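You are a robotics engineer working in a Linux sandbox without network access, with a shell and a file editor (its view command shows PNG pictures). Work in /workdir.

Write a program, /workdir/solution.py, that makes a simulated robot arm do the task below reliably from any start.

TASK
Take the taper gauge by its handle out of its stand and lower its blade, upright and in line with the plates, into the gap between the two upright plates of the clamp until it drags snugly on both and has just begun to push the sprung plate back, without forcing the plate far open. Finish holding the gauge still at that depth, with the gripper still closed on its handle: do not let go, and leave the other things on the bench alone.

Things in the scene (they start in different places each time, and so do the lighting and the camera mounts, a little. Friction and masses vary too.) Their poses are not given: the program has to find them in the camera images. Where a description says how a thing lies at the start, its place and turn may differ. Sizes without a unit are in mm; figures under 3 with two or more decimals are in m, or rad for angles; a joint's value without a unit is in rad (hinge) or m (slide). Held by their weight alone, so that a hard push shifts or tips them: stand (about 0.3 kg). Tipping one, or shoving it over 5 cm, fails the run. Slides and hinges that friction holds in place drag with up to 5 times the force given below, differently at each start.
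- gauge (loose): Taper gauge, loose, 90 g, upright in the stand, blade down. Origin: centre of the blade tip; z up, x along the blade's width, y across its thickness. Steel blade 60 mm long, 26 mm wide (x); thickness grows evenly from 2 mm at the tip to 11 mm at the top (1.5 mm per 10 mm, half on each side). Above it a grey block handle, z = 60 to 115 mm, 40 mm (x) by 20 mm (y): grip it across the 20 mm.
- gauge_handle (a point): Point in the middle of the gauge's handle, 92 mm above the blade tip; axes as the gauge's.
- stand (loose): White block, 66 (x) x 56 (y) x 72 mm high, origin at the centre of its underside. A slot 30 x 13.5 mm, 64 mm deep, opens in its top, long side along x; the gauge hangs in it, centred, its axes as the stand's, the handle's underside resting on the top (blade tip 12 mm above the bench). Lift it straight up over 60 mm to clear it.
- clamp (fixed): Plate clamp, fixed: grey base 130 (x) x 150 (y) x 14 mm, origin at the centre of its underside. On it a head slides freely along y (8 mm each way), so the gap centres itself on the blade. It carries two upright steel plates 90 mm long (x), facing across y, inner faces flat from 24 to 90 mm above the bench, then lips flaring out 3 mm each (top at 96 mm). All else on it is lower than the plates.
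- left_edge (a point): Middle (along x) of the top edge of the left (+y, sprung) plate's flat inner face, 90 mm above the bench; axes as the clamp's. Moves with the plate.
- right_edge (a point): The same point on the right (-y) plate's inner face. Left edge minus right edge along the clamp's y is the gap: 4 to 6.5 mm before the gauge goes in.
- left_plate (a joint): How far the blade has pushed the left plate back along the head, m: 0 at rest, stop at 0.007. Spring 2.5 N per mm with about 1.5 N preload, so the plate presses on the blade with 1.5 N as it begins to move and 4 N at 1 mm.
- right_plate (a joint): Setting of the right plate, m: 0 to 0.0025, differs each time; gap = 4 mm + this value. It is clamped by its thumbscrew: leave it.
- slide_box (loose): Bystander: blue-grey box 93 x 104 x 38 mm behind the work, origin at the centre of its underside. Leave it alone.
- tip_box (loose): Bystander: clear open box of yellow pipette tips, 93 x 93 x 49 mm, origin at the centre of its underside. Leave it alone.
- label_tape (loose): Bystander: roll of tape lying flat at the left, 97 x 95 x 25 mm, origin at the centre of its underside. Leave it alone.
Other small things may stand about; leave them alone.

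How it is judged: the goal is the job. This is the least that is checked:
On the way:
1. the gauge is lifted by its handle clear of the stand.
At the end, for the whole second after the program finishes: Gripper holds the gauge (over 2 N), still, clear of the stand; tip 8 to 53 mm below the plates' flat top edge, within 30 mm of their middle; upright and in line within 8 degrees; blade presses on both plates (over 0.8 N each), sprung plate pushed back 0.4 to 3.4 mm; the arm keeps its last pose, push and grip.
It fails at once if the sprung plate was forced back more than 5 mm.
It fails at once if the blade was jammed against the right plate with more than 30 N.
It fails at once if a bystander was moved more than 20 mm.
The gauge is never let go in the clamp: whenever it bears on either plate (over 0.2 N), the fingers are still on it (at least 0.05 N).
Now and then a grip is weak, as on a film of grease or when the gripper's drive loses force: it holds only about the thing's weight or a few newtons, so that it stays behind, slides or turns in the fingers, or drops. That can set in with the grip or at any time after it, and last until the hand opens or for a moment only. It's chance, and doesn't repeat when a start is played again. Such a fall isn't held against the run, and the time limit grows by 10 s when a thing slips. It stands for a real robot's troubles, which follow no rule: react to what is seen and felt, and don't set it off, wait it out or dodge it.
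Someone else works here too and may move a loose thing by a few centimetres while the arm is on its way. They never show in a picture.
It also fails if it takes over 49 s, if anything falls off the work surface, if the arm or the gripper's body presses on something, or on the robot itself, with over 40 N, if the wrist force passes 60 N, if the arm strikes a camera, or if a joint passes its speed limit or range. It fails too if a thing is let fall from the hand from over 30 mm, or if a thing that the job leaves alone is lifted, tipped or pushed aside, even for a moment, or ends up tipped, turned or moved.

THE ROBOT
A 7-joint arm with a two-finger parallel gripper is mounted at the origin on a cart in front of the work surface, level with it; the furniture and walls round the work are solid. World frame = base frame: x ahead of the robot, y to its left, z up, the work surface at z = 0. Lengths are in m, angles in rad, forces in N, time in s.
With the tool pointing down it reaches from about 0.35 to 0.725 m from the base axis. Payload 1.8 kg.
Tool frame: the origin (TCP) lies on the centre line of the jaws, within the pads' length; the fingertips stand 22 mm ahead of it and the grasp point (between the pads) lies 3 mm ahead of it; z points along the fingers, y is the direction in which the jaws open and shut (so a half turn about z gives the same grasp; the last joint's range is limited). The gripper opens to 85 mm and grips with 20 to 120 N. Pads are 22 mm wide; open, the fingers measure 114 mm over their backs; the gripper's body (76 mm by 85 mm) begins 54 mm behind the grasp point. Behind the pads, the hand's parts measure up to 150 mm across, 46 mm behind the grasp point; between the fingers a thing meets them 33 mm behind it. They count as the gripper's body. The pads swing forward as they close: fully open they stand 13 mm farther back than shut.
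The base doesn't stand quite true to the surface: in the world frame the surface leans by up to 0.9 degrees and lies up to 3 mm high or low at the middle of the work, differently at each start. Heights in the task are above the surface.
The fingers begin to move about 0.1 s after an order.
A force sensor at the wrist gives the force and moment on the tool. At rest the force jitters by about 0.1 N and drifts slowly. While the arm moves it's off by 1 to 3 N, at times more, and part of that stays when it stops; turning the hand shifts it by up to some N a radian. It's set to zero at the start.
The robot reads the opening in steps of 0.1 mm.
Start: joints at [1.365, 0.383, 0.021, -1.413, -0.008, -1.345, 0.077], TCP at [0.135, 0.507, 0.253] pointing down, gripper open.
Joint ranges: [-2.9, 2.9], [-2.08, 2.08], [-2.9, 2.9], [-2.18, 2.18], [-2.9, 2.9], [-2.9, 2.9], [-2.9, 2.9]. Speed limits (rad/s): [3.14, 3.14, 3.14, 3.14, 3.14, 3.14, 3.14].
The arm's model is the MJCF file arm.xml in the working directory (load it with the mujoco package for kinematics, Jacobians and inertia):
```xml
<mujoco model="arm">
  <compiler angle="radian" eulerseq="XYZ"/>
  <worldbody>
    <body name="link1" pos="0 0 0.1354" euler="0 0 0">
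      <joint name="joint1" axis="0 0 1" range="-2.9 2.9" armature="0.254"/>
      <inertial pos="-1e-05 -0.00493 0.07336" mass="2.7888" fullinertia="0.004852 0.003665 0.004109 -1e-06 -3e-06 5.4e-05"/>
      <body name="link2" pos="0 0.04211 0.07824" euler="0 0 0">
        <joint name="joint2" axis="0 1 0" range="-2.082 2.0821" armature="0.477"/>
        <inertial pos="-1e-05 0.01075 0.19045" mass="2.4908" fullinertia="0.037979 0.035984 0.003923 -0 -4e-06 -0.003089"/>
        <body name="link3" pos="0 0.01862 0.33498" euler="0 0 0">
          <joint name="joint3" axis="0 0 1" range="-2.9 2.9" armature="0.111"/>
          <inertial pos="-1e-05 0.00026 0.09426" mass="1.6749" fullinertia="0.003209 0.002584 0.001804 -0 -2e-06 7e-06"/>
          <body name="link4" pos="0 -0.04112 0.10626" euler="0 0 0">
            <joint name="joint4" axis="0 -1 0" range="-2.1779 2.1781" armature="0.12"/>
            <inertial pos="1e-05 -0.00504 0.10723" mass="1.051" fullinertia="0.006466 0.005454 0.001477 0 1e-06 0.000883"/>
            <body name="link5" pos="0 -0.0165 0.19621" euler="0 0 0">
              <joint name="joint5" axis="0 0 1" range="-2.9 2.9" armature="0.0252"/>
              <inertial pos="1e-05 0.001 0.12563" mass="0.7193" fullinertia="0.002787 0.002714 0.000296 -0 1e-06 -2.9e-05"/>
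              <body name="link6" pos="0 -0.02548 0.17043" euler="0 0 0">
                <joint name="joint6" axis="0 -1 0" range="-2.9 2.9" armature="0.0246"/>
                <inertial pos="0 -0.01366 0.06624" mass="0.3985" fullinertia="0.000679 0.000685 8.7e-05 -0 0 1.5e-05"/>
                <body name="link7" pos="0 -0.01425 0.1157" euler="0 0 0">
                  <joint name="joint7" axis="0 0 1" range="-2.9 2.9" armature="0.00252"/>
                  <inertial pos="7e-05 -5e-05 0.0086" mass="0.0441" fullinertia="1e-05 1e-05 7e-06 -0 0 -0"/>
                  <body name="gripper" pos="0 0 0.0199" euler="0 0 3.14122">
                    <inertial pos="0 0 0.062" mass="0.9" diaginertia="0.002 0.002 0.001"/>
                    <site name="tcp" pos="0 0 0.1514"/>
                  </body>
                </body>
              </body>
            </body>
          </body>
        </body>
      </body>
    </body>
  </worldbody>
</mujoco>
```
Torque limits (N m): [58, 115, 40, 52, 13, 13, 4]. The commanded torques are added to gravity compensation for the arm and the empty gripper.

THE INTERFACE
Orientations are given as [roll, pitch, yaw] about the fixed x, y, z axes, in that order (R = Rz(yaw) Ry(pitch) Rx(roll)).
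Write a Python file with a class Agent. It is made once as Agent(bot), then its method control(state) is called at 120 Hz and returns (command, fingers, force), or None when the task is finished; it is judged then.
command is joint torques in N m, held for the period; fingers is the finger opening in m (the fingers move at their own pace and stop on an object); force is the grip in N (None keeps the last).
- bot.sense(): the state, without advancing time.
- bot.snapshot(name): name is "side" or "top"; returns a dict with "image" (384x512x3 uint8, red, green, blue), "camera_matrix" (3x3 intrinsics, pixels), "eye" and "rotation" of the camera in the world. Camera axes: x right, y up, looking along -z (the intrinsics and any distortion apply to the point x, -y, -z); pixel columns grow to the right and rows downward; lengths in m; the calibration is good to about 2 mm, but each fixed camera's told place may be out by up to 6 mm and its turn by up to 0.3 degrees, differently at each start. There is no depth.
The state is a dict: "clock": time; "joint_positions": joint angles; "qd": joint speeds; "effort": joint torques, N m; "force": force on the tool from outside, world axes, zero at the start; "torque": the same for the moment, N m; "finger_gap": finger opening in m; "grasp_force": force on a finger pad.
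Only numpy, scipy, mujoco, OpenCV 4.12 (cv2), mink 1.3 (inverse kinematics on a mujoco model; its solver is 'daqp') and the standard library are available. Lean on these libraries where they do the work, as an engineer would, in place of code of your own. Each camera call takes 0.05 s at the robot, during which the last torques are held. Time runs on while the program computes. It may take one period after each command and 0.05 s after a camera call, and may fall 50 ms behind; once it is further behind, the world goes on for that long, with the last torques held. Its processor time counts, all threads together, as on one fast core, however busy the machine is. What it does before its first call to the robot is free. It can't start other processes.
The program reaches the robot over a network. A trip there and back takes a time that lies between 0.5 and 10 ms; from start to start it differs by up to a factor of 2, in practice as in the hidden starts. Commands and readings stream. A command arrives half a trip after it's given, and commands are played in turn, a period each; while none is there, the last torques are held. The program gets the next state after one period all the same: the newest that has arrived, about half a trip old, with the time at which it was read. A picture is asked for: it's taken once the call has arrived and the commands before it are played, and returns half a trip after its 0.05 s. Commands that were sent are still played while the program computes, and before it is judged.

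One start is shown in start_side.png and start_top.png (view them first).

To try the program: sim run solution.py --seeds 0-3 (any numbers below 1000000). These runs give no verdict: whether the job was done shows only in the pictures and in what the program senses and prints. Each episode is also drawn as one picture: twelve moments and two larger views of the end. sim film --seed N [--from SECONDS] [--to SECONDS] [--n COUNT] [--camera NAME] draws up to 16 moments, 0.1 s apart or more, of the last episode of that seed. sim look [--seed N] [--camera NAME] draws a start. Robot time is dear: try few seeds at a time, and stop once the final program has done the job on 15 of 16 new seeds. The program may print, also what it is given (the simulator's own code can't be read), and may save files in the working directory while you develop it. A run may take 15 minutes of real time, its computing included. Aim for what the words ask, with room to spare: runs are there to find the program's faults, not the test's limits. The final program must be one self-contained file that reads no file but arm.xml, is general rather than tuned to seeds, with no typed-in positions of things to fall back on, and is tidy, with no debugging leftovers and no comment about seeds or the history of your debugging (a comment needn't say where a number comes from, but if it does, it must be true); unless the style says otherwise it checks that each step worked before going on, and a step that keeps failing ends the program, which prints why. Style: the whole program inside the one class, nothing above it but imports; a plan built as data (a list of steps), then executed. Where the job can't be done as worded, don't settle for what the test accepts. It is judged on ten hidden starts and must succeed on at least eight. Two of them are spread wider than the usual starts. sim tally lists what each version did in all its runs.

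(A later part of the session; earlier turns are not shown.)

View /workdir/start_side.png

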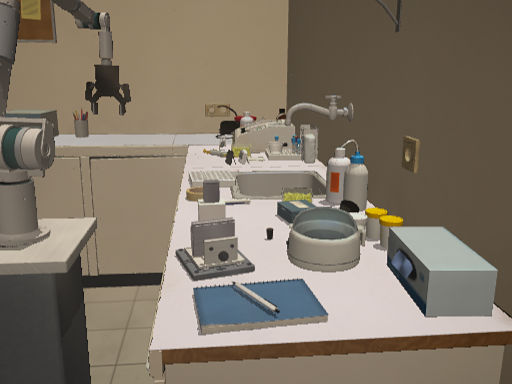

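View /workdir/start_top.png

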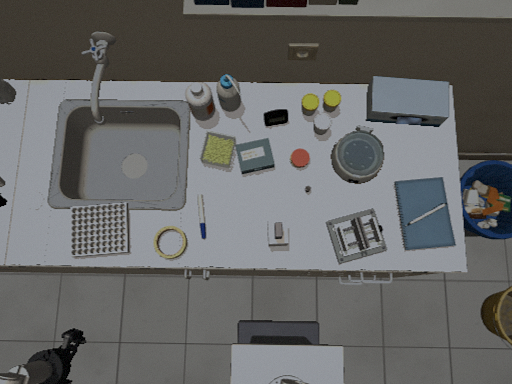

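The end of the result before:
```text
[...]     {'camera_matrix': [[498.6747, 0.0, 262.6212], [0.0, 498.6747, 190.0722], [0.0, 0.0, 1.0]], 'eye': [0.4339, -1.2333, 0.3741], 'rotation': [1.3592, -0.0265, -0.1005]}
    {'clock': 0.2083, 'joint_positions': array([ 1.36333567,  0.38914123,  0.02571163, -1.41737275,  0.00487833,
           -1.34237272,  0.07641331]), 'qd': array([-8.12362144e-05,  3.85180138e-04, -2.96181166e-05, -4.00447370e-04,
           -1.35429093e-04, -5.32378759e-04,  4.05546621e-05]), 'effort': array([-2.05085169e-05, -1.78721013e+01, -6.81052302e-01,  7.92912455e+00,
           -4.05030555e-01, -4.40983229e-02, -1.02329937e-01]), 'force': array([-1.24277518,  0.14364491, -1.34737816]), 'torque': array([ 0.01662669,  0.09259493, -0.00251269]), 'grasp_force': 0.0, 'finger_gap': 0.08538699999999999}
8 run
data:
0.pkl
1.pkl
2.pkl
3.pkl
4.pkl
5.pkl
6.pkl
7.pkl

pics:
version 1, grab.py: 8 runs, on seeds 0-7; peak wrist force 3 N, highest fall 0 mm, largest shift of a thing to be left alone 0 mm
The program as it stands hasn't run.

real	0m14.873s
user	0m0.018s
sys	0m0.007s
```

```bash
cd /workdir; cat > v.py <<'E'
import pickle,cv2,numpy as np
from scipy.spatial.transform import Rotation as Ro
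def proj(c,P):
    R=Ro.from_euler('xyz',c['rotation']).as_matrix(); p=(np.atleast_2d(P)-c['eye'])@R*[1,-1,-1]
    return (p@np.array(c['camera_matrix']).T)[:,:2]/p[:,2:]
if __name__=='__main__':
  D=[pickle.load(open(f'data/{i}.pkl','rb')) for i in range(8)]
  print(D[0]['top'].keys(), np.abs(D[0]['top']['image'].astype(int)-D[0]['top2']['image']).mean())
  for cam,(w,h),s in (('top',(190,110),4),('side',(150,120),5)):
    T=[]
    for d in D:
        u,v=proj(d[cam],[0.48,-0.09,0.04])[0].astype(int)
        T.append(cv2.resize(d[cam]['image'][v-h//2:v+h//2,u-w//2:u+w//2,::-1],None,fx=s,fy=s,interpolation=cv2.INTER_NEAREST))
    cv2.imwrite(f'{cam}.png',np.vstack([np.hstack(T[i:i+2]) for i in range(0,8,2)]))
E
python v.py
```

View /workdir/top.png

View /workdir/side.png

```text
dict_keys(['image', 'camera_matrix', 'eye', 'rotation']) 2.093905978732639
```

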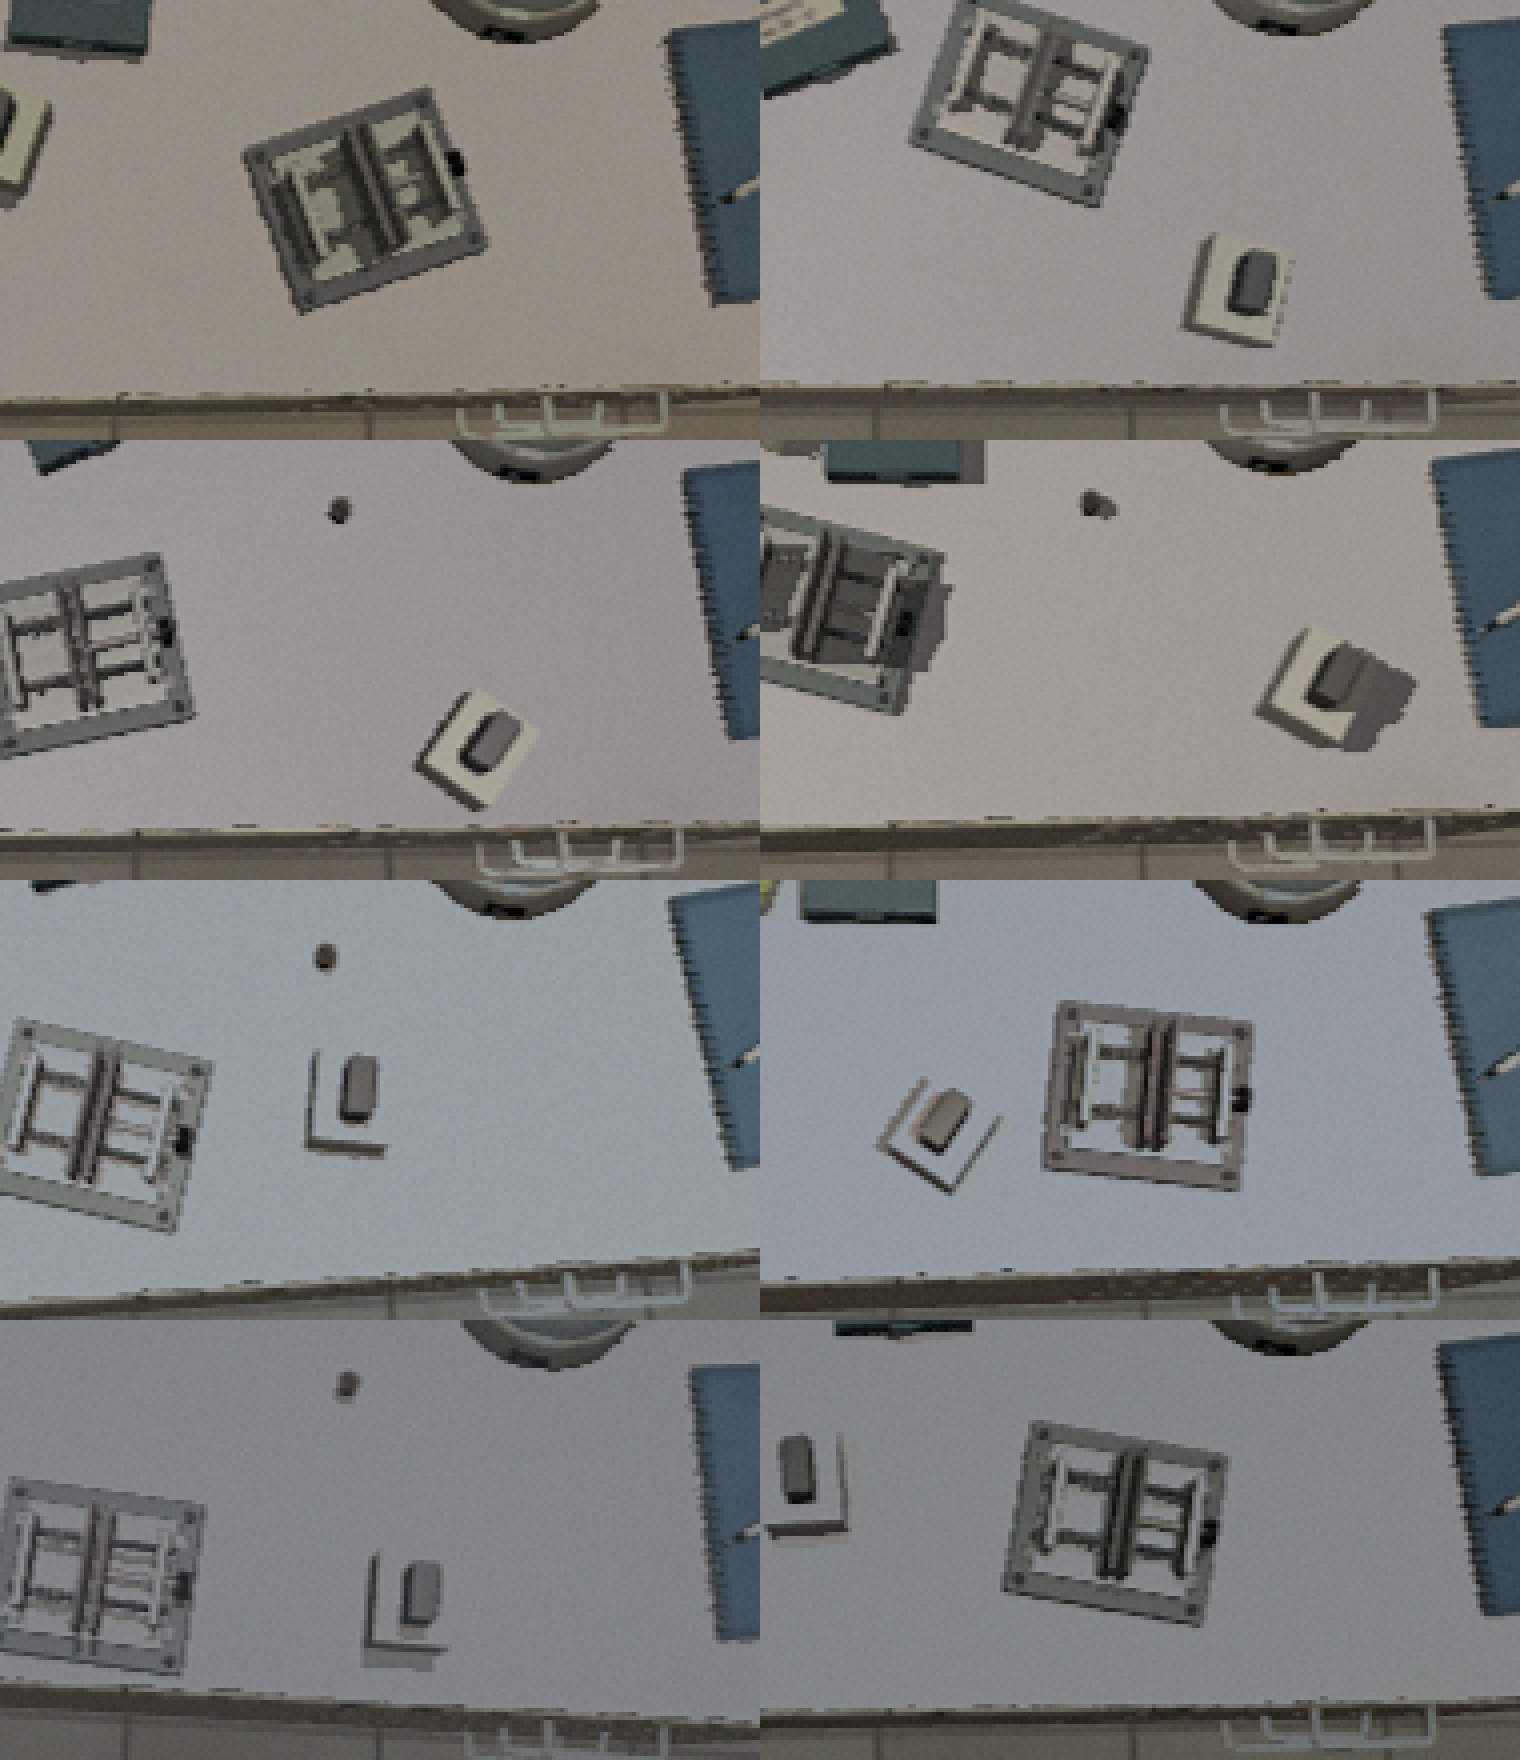

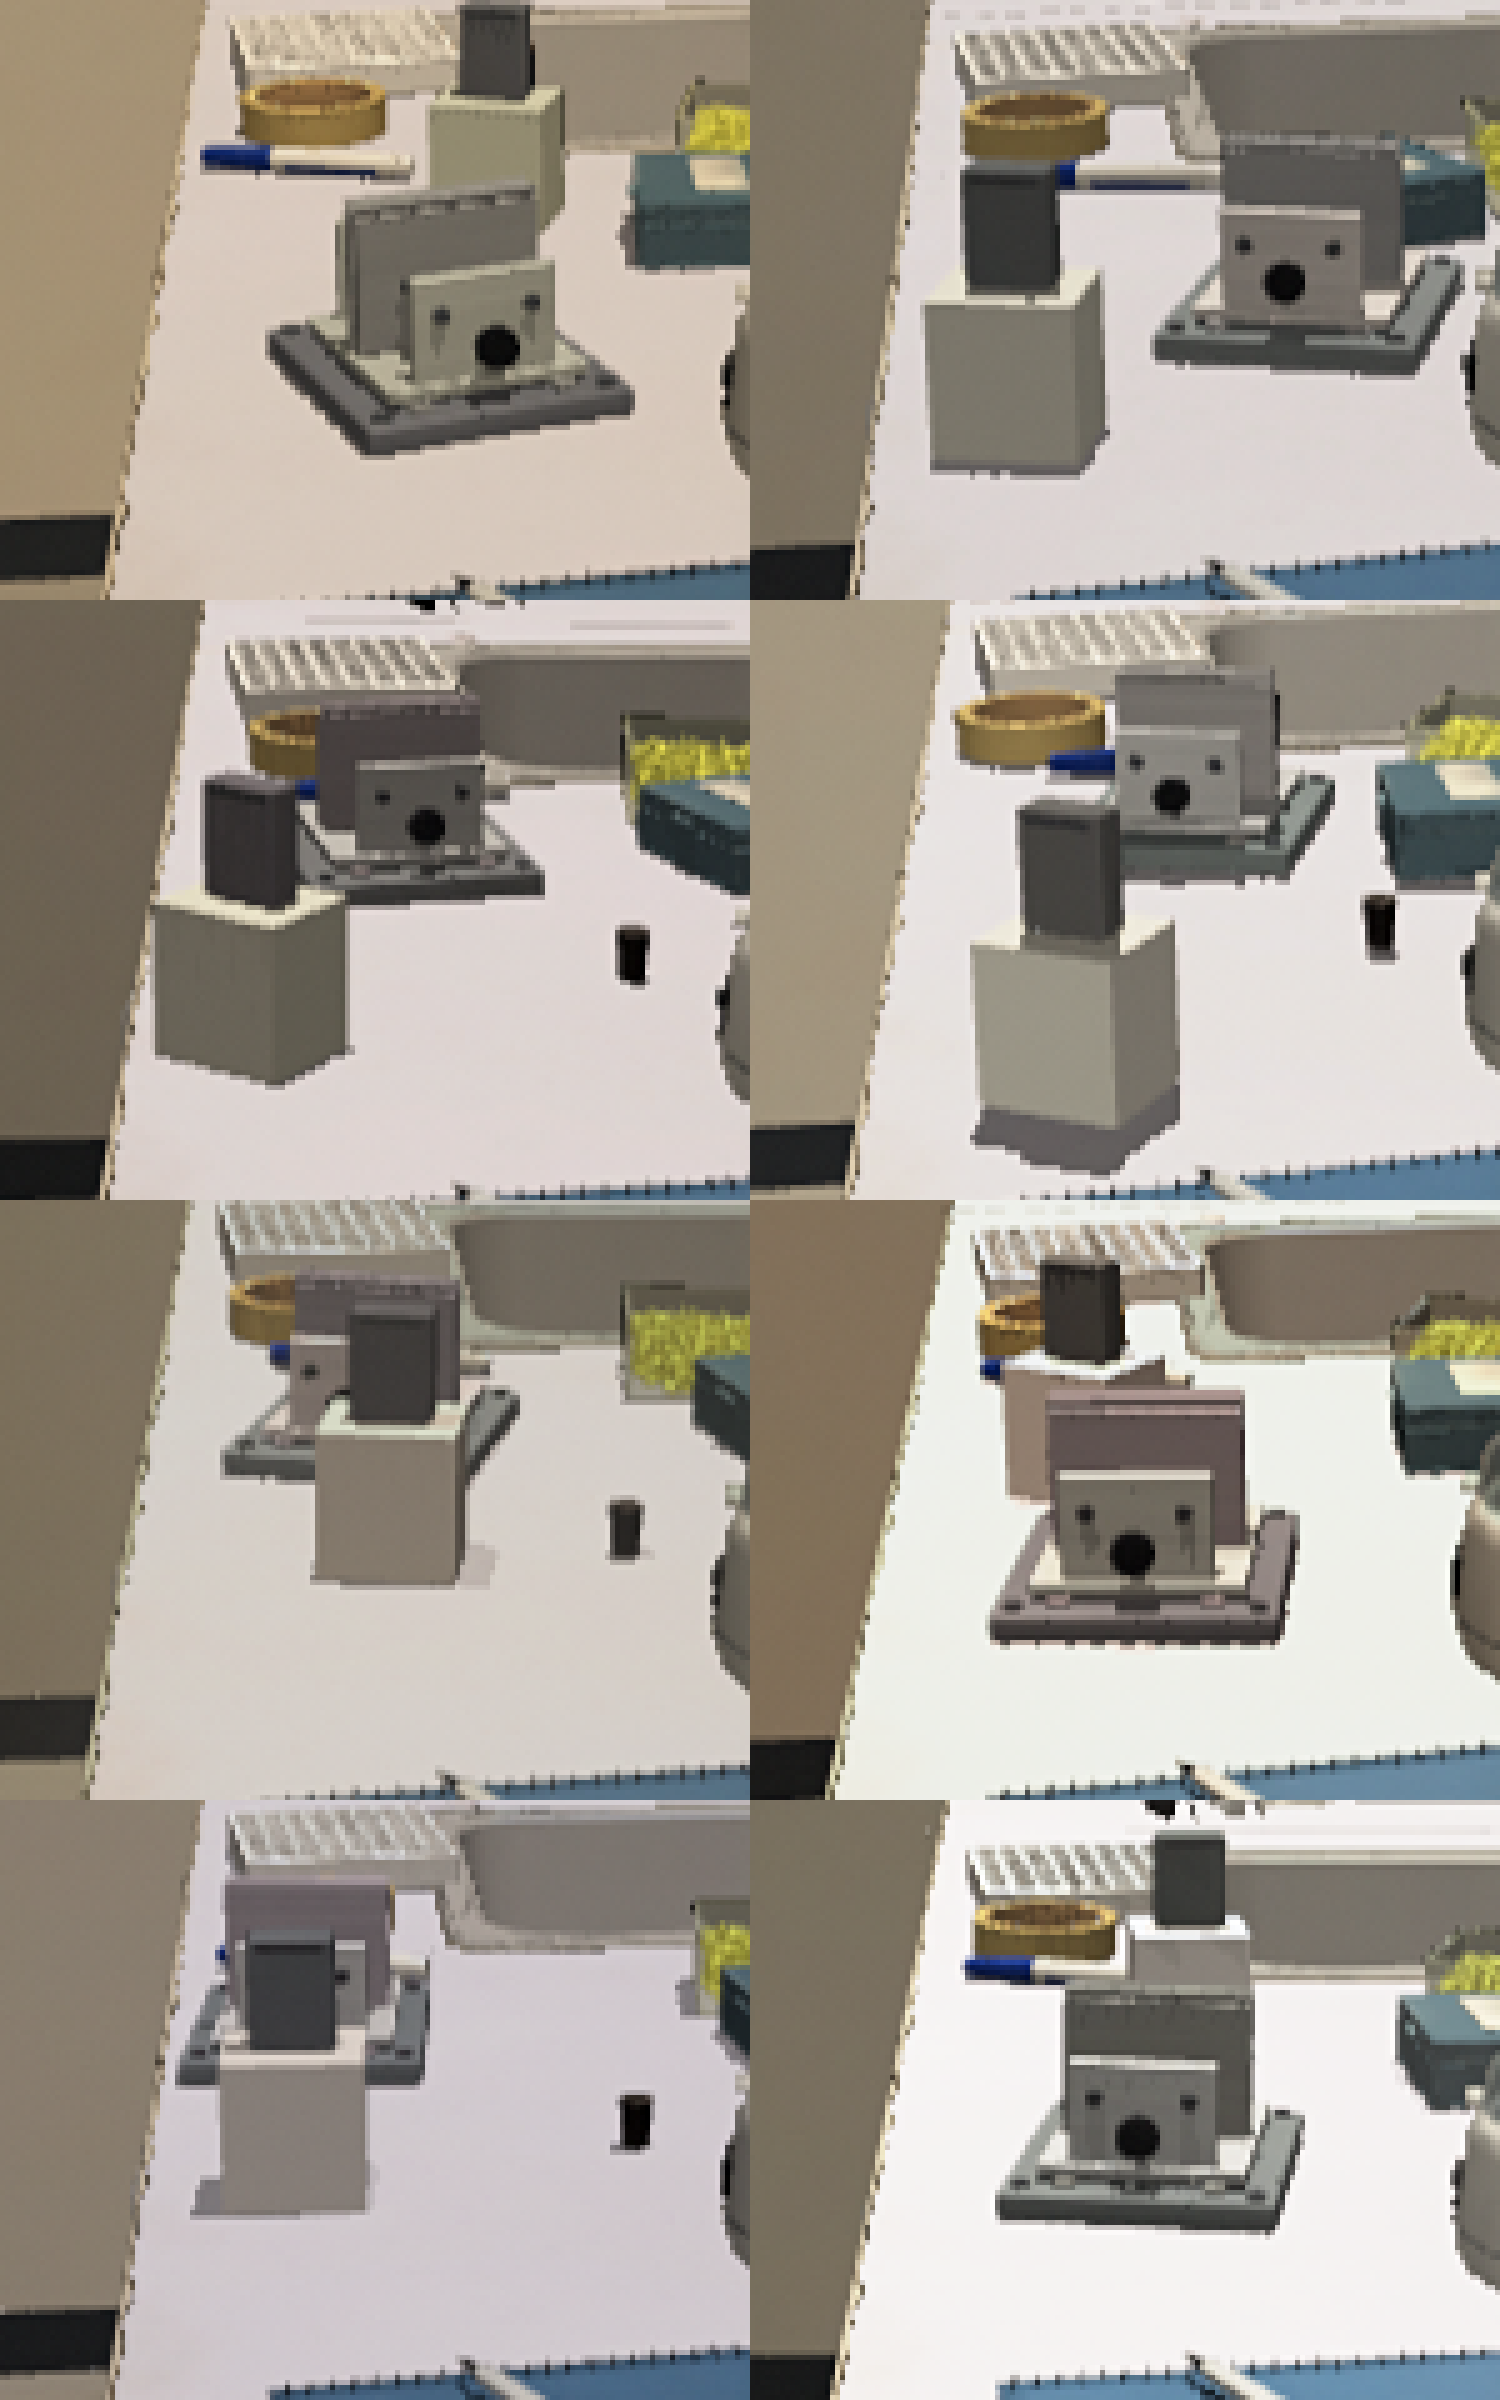

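```bash
cd /workdir; mkdir -p d2; cat > exp1.py <<'E'
import numpy as np, pickle, os, mujoco, mink
from scipy.spatial.transform import Rotation as Ro, Slerp
class Agent:
    def __init__(s, bot):
        s.bot=bot; s.m=mujoco.MjModel.from_xml_path('arm.xml'); s.d=mujoco.MjData(s.m)
        s.cfg=mink.Configuration(s.m)
        s.task=mink.FrameTask('tcp','site',1.0,0.5); s.post=mink.PostureTask(s.m,cost=[0,0,.01,0,0,0,0])
        s.post.set_target(np.zeros(7))
        s.st=bot.sense(); s.q=s.st['joint_positions'].copy(); s.cfg.update(s.q); s.v=np.zeros(7); s.I=np.zeros(7)
        s.p,s.R=s.fk(s.q); print(s.p,s.R); s.g=s.run(); s.log=[]; s.pics=[]; s.f=0.085; s.qp=s.q.copy()
    def fk(s,q):
        s.d.qpos[:]=q; mujoco.mj_kinematics(s.m,s.d); return s.d.site_xpos[0].copy(), s.d.site_xmat[0].reshape(3,3).copy()
    def setp(s,p,R):
        s.p,s.R=p,R
        s.task.set_target(mink.SE3.from_rotation_and_translation(mink.SO3.from_matrix(R),p))
        s.post.set_target(s.q*np.array([1,1,.99,1,1,1,1]))
        for i in range(2):
            s.cfg.integrate_inplace(mink.solve_ik(s.cfg,[s.task,s.post],1.,'daqp',1e-8),1.)
        s.q=s.cfg.q
    def move(s,p,R,T,lin=False):
        p0=s.p; sl=Slerp([0,1],Ro.from_matrix([s.R,R])); n=int(T*120)
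        for i in range(1,n+1):
            u=i/n
            if not lin:u=u**3*(10-15*u+6*u*u)
            s.setp(p0+(np.array(p)-p0)*u,sl(min(u,1)).as_matrix()); yield
    def wait(s,T):
        for i in range(int(T*120)): yield
    def snap(s):
        s.pics.append({n:s.bot.snapshot(n) for n in ('top','side')}|{'s':s.st,'fk':s.fk(s.st['joint_positions'])})
    def run(s):
        yield from s.wait(.2); s.snap()
        D=np.diag([1.,-1,-1]) if s.R[0,0]+s.R[1,0]>0 else np.diag([-1.,1,-1])
        rz=lambda a:Ro.from_euler('z',a,degrees=True).as_matrix(); rx=lambda a:Ro.from_euler('x',a,degrees=True).as_matrix()
        yield from s.move([.45,.1,.25],rx(-20)@rz(90)@D,2)
        for p,R in (([.47,-.05,.19],rx(-50)@rz(90)@D),([.47,.1,.19],rx(-50)@rz(90)@D),([.47,-.1,.19],rz(90)@D),([.47,-.1,.19],D)):
            s.f=.085
            yield from s.move(p,R,1.6); yield from s.wait(.6); s.snap()
            s.f=0.0;yield from s.wait(1); s.snap()
        yield from s.move([.47,-.1,.24],D,1); yield from s.wait(.6)
        yield from s.move([.47,-.1,.2],D,4,True); yield from s.wait(1)
    def control(s,st):
        s.st=st
        try: next(s.g)
        except StopIteration:
            pickle.dump((s.pics,s.log),open(f'd2/{len(os.listdir("d2"))}.pkl','wb')); return None
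        v=(s.q-s.qp)*120; a=(v-s.v)*120; s.v=v; s.qp=s.q.copy()
        q=st['joint_positions']; qd=st['qd']; s.d.qpos[:]=q; s.d.qvel[:]=0; mujoco.mj_forward(s.m,s.d)
        M=np.zeros((7,7)); 
        for i in range(7): mujoco.mj_mulM(s.m,s.d,M[i],np.eye(7)[i])
        g=s.d.qfrc_bias.copy(); s.d.qvel[:]=v; mujoco.mj_forward(s.m,s.d); c=s.d.qfrc_bias-g
        e=s.q-v*0.015-q
        K=M*400+np.diag([0,0,0,0,4,4,2.]); Dm=M*32+np.diag([0,0,0,0,.1,.1,.03])
        s.I+=K@e*5/120
        tau=M@np.clip(a,-30,30)+c+K@e+Dm@(v-qd)+s.I
        s.log.append(dict(st,qr=s.q.copy(),v=v,tau=tau,ff=M@a+c,I=s.I.copy(),p=s.fk(q)[0],pr=s.p))
        return tau,s.f,40
E
sim run exp1.py --seeds 0-1; ls pics
cat > pl.py <<'E'
import pickle,numpy as np,sys,cv2
def plot(series,t,fn,W=1500,H=190):
    out=[]
    for name,Y in series:
        Y=np.asarray(Y,float).reshape(len(t),-1); im=np.full((H,W,3),255,np.uint8); lo,hi=Y.min(),Y.max()+1e-9
        X=(t-t[0])/(t[-1]-t[0])*(W-1)
        for k in range(int(t[0])+1,int(t[-1])+1):
            x=int((k-t[0])/(t[-1]-t[0])*(W-1)); cv2.line(im,(x,0),(x,H),(225,)*3); cv2.putText(im,str(k),(x,H-3),0,.4,(0,0,0))
        y0=int((hi)/(hi-lo)*(H-1)); cv2.line(im,(0,y0),(W,y0),(200,)*3)
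        for y,c in zip(Y.T,[(0,0,255),(0,160,0),(255,0,0),(0,170,220),(200,0,200),(200,200,0),(0,0,0)]):
            cv2.polylines(im,[np.c_[X,(hi-y)/(hi-lo)*(H-1)].astype(np.int32)],False,c)
        cv2.putText(im,f'{name} [{lo:.4g},{hi:.4g}]',(5,14),0,.5,(0,0,0)); im[-1]=0; out.append(im)
    cv2.imwrite(fn,np.vstack(out))
if __name__=='__main__':
    pics,L=pickle.load(open(sys.argv[1],'rb')); A={k:np.array([l[k] for l in L]) for k in L[0]}
    plot([('perr',(A['p']-A['pr'])*1e3),('qerr',A['joint_positions']-A['qr']),('v',A['v']),('fb1-4',(A['tau']-A['ff'])[:,:4]),('fb5-7',(A['tau']-A['ff'])[:,4:]),('F',A['force']),('T',A['torque']),('gap',A['finger_gap']),('gf',A['grasp_force'])],A['clock'],'p.png')
E
python pl.py d2/0.pkl
python - <<'E'
import pickle,cv2,numpy as np
from v import proj
pics,L=pickle.load(open('d2/0.pkl','rb'));T=[]
for cam in('top','side'):
  for d in pics[1:]:
    u,v=proj(d[cam],d['fk'][0])[0].astype(int)
    T.append(cv2.resize(d[cam]['image'][v-50:v+50,u-50:u+50,::-1],None,fx=4,fy=4,interpolation=cv2.INTER_NEAREST))
cv2.imwrite('h.png',np.vstack([np.hstack(T[i:i+4]) for i in range(0,16,4)]))
E
```

View /workdir/p.png

View /workdir/h.png

```text
seed 0: ran (23.94 s, 0.12 s of it while the program computed)
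  peaks (forces smoothed over 0.04 s; joint_speed as a share of its limit): {'wrist_N': 2.85, 'joint_speed': 0.63}
  printed:
    [0.12936169 0.50819498 0.24875538] [[ 0.24886227  0.96848421 -0.01029142]
     [ 0.96850605 -0.24892728 -0.00559009]
     [-0.00797573 -0.00857614 -0.99993142]]
seed 1: ran (23.94 s, 0.12 s of it while the program computed)
  peaks (forces smoothed over 0.04 s; joint_speed as a share of its limit): {'wrist_N': 2.67, 'joint_speed': 0.63}
  printed:
    [0.12732076 0.50852006 0.24854613] [[ 0.2577864   0.96605062 -0.01709892]
     [ 0.96616495 -0.25789099 -0.00418589]
     [-0.00845344 -0.01544131 -0.99984504]]
seed 0 drawn, picture: /workdir/pics/film_10_0.png
seed 1 drawn, picture: /workdir/pics/film_10_1.png
2 run
film_10_0.png
film_10_1.png
```

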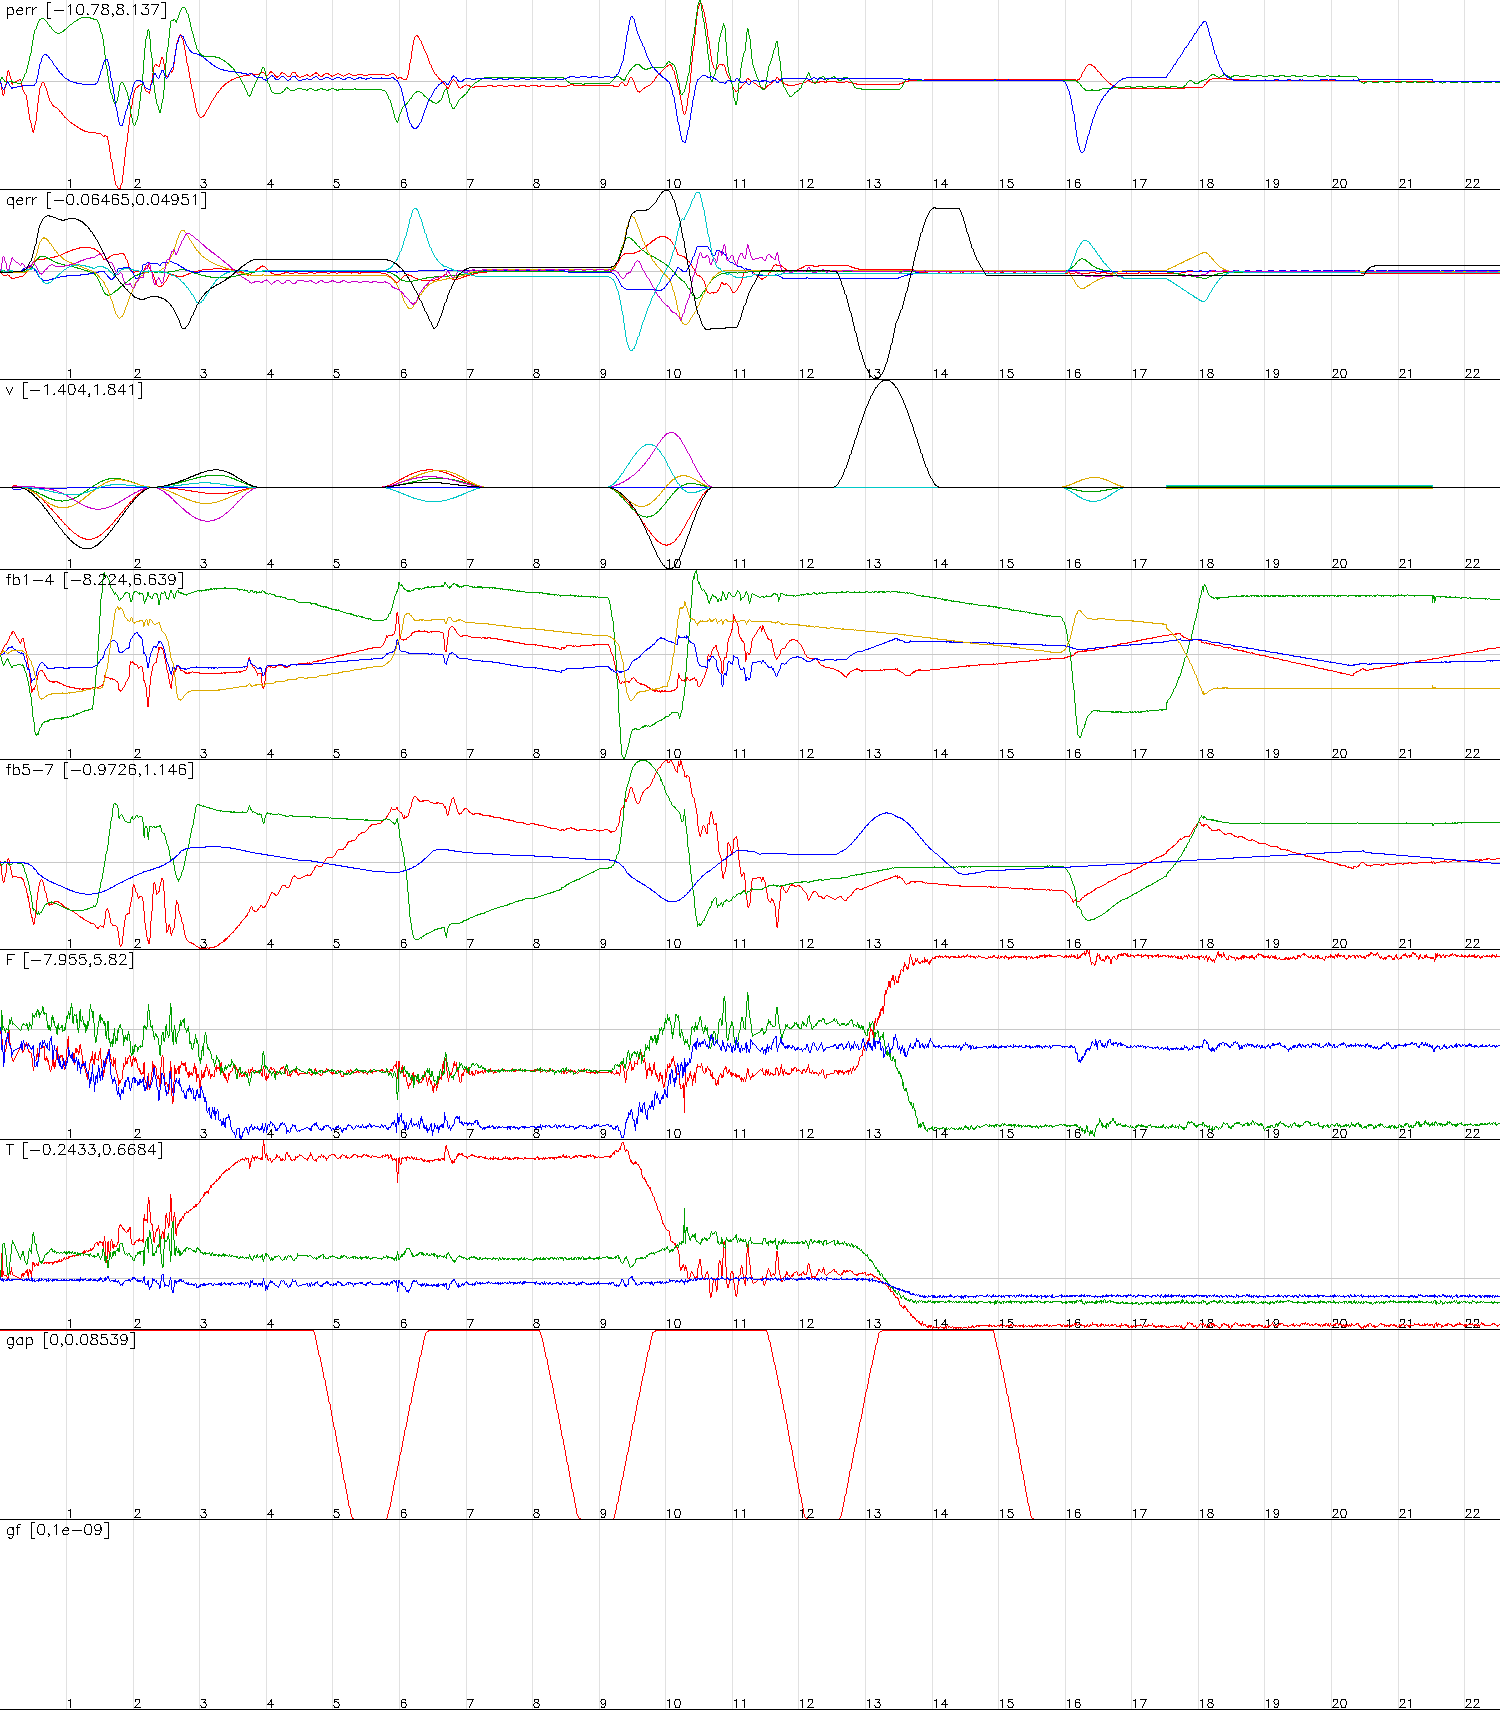

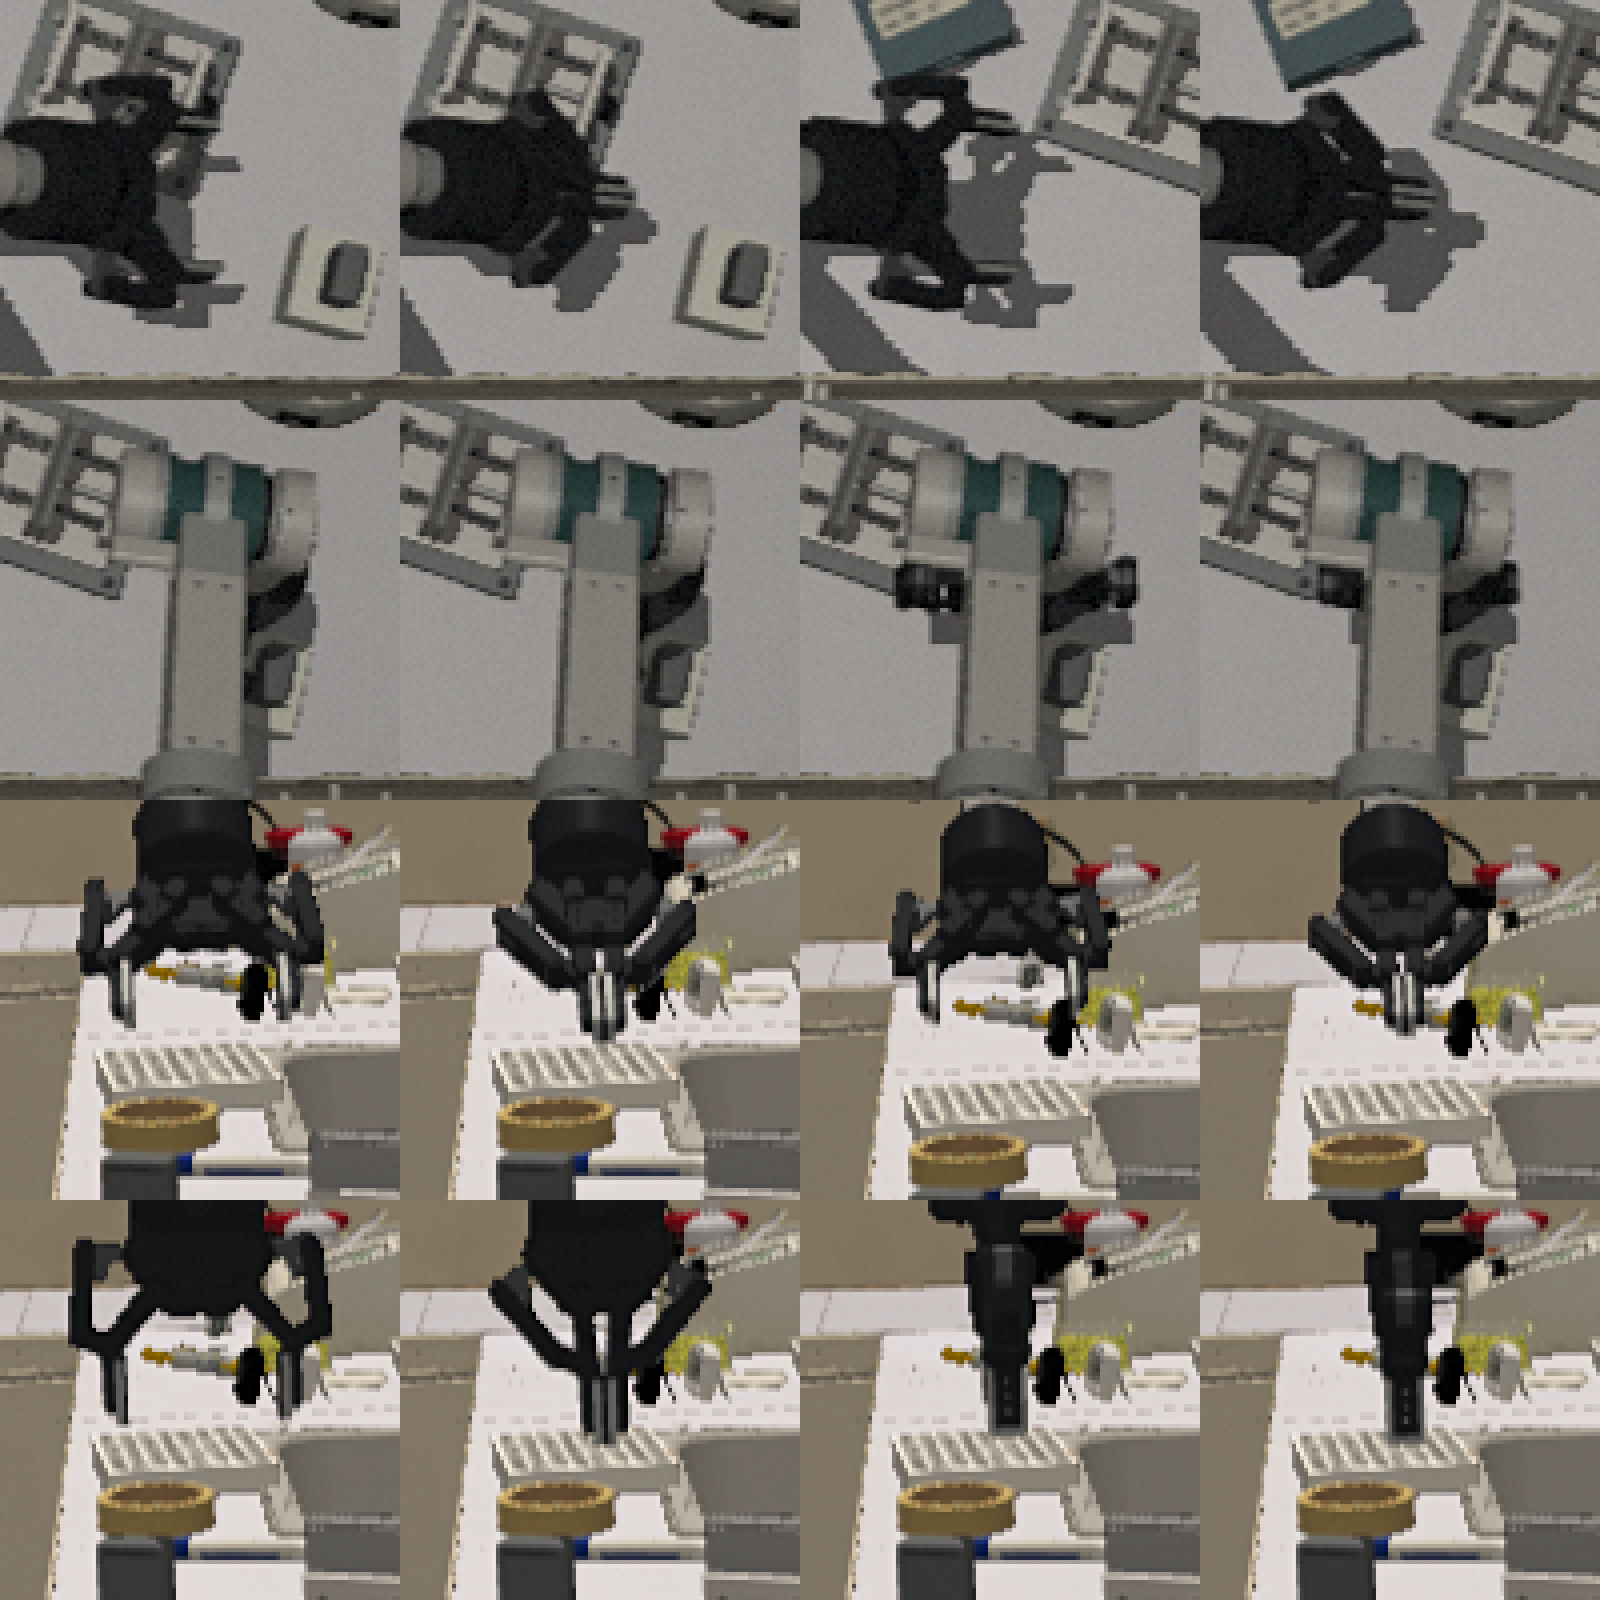

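View /workdir/pics/film_10_0.png

```bash
cd /workdir; sim look --seed 0 --camera foo; python - <<'E'
import pickle,numpy as np
from pl import plot
for f in (0,1):
    pics,L=pickle.load(open(f'd2/{f}.pkl','rb')); A={k:np.array([l[k] for l in L]) for k in L[0]}
    print(np.unique(np.round(np.diff(A['clock']),4),return_counts=True))
    import mujoco
    m=mujoco.MjModel.from_xml_path('arm.xml');d=mujoco.MjData(m);G=[]
    for q in A['joint_positions']:
        d.qpos[:]=q;mujoco.mj_forward(m,d);G.append(d.qfrc_bias.copy())
    G=np.array(G)
    for j in range(7):
        v=A['qd'][:,j];k=np.abs(v)>.015;y=(A['tau']-A['ff'])[k,j]
        X=np.c_[np.sign(v[k]),v[k],np.ones(k.sum())]
        c=np.linalg.lstsq(X,y)[0];print(j,c.round(3),(X@c-y).std().round(3))
    if f==0:
        s=(A['clock']>9.8)&(A['clock']<12.5)
        plot([('qd%d'%j,np.c_[A['qd'][s,j],A['v'][s,j],np.gradient(A['joint_positions'][s,j])*120]) for j in (0,2,4)]+[('tau%d'%j,np.c_[A['tau'][s,j],A['effort'][s,j]-G[s,j]]) for j in (0,1,2,4)]+[('F',A['force'][s])],A['clock'][s],'p.png')
E
```

View /workdir/p.png

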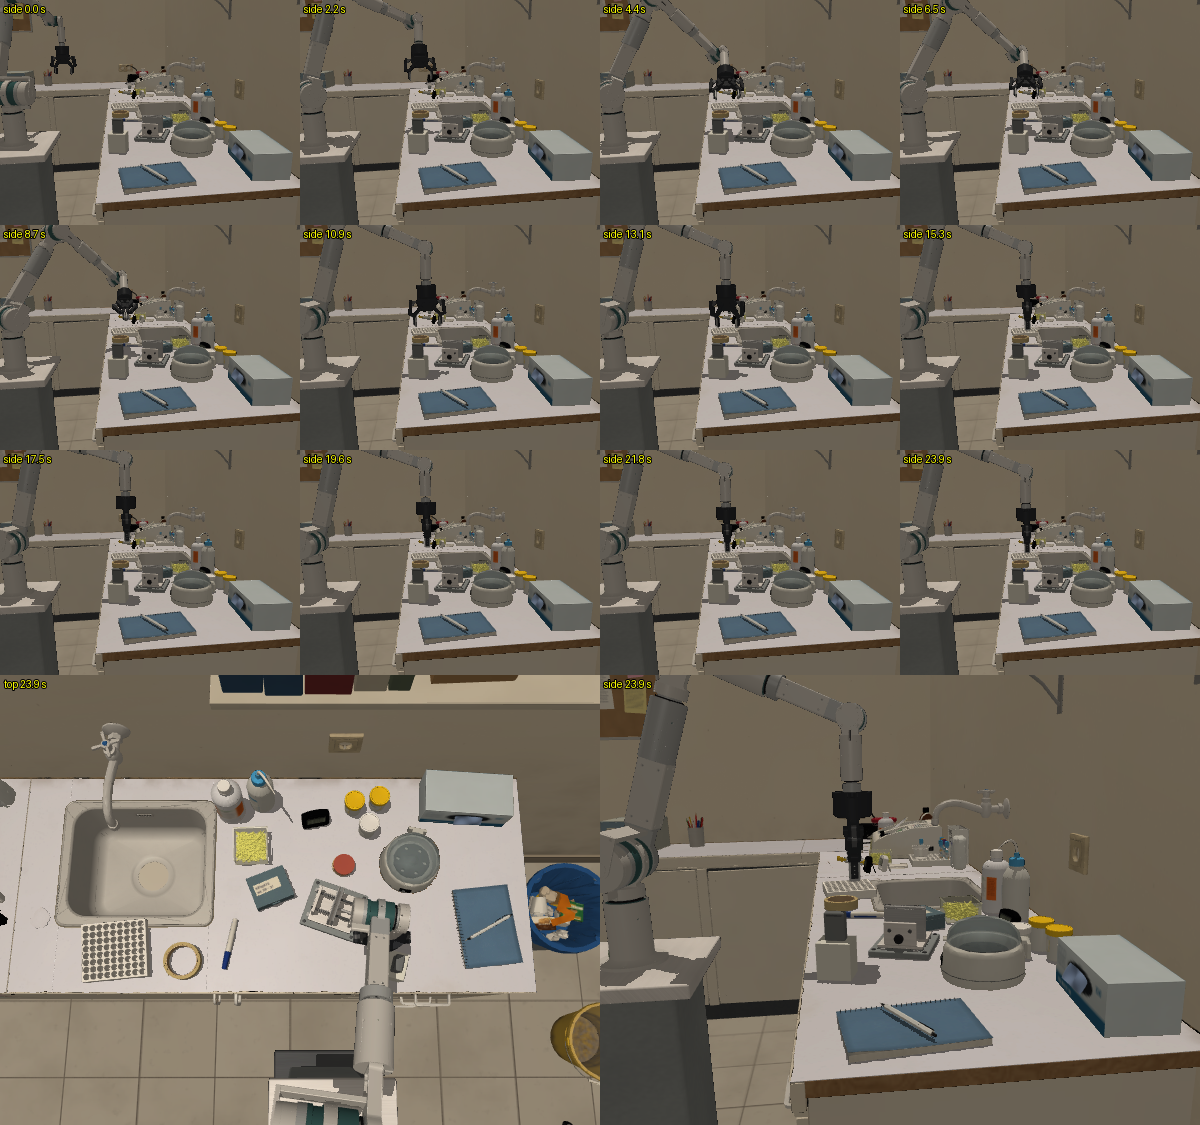

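```text
(array([0.0083, 0.0084, 0.1083, 0.1084, 0.1166, 0.1167]), array([1721,  861,    4,    2,    1,    2]))
0 [ 1.399  1.42  -0.015] 0.463
1 [ 4.905  1.488 -0.02 ] 0.588
2 [ 0.856  5.328 -0.015] 0.389
3 [ 2.689e+00  7.620e-01 -2.000e-03] 0.244
4 [0.47  0.786 0.015] 0.104
5 [ 0.448  0.915 -0.017] 0.069
6 [0.1   0.297 0.   ] 0.004
(array([0.0083, 0.0084, 0.1083, 0.1084, 0.1167]), array([1723,  859,    4,    3,    2]))
0 [1.318 1.602 0.015] 0.564
1 [4.821e+00 1.705e+00 4.000e-03] 0.565
2 [ 1.111 -0.611  0.021] 0.411
3 [ 2.689  0.796 -0.004] 0.258
4 [0.482 0.757 0.014] 0.121
5 [ 0.451  0.902 -0.018] 0.071
6 [0.1   0.297 0.   ] 0.004
refused: cameras: side, top
```

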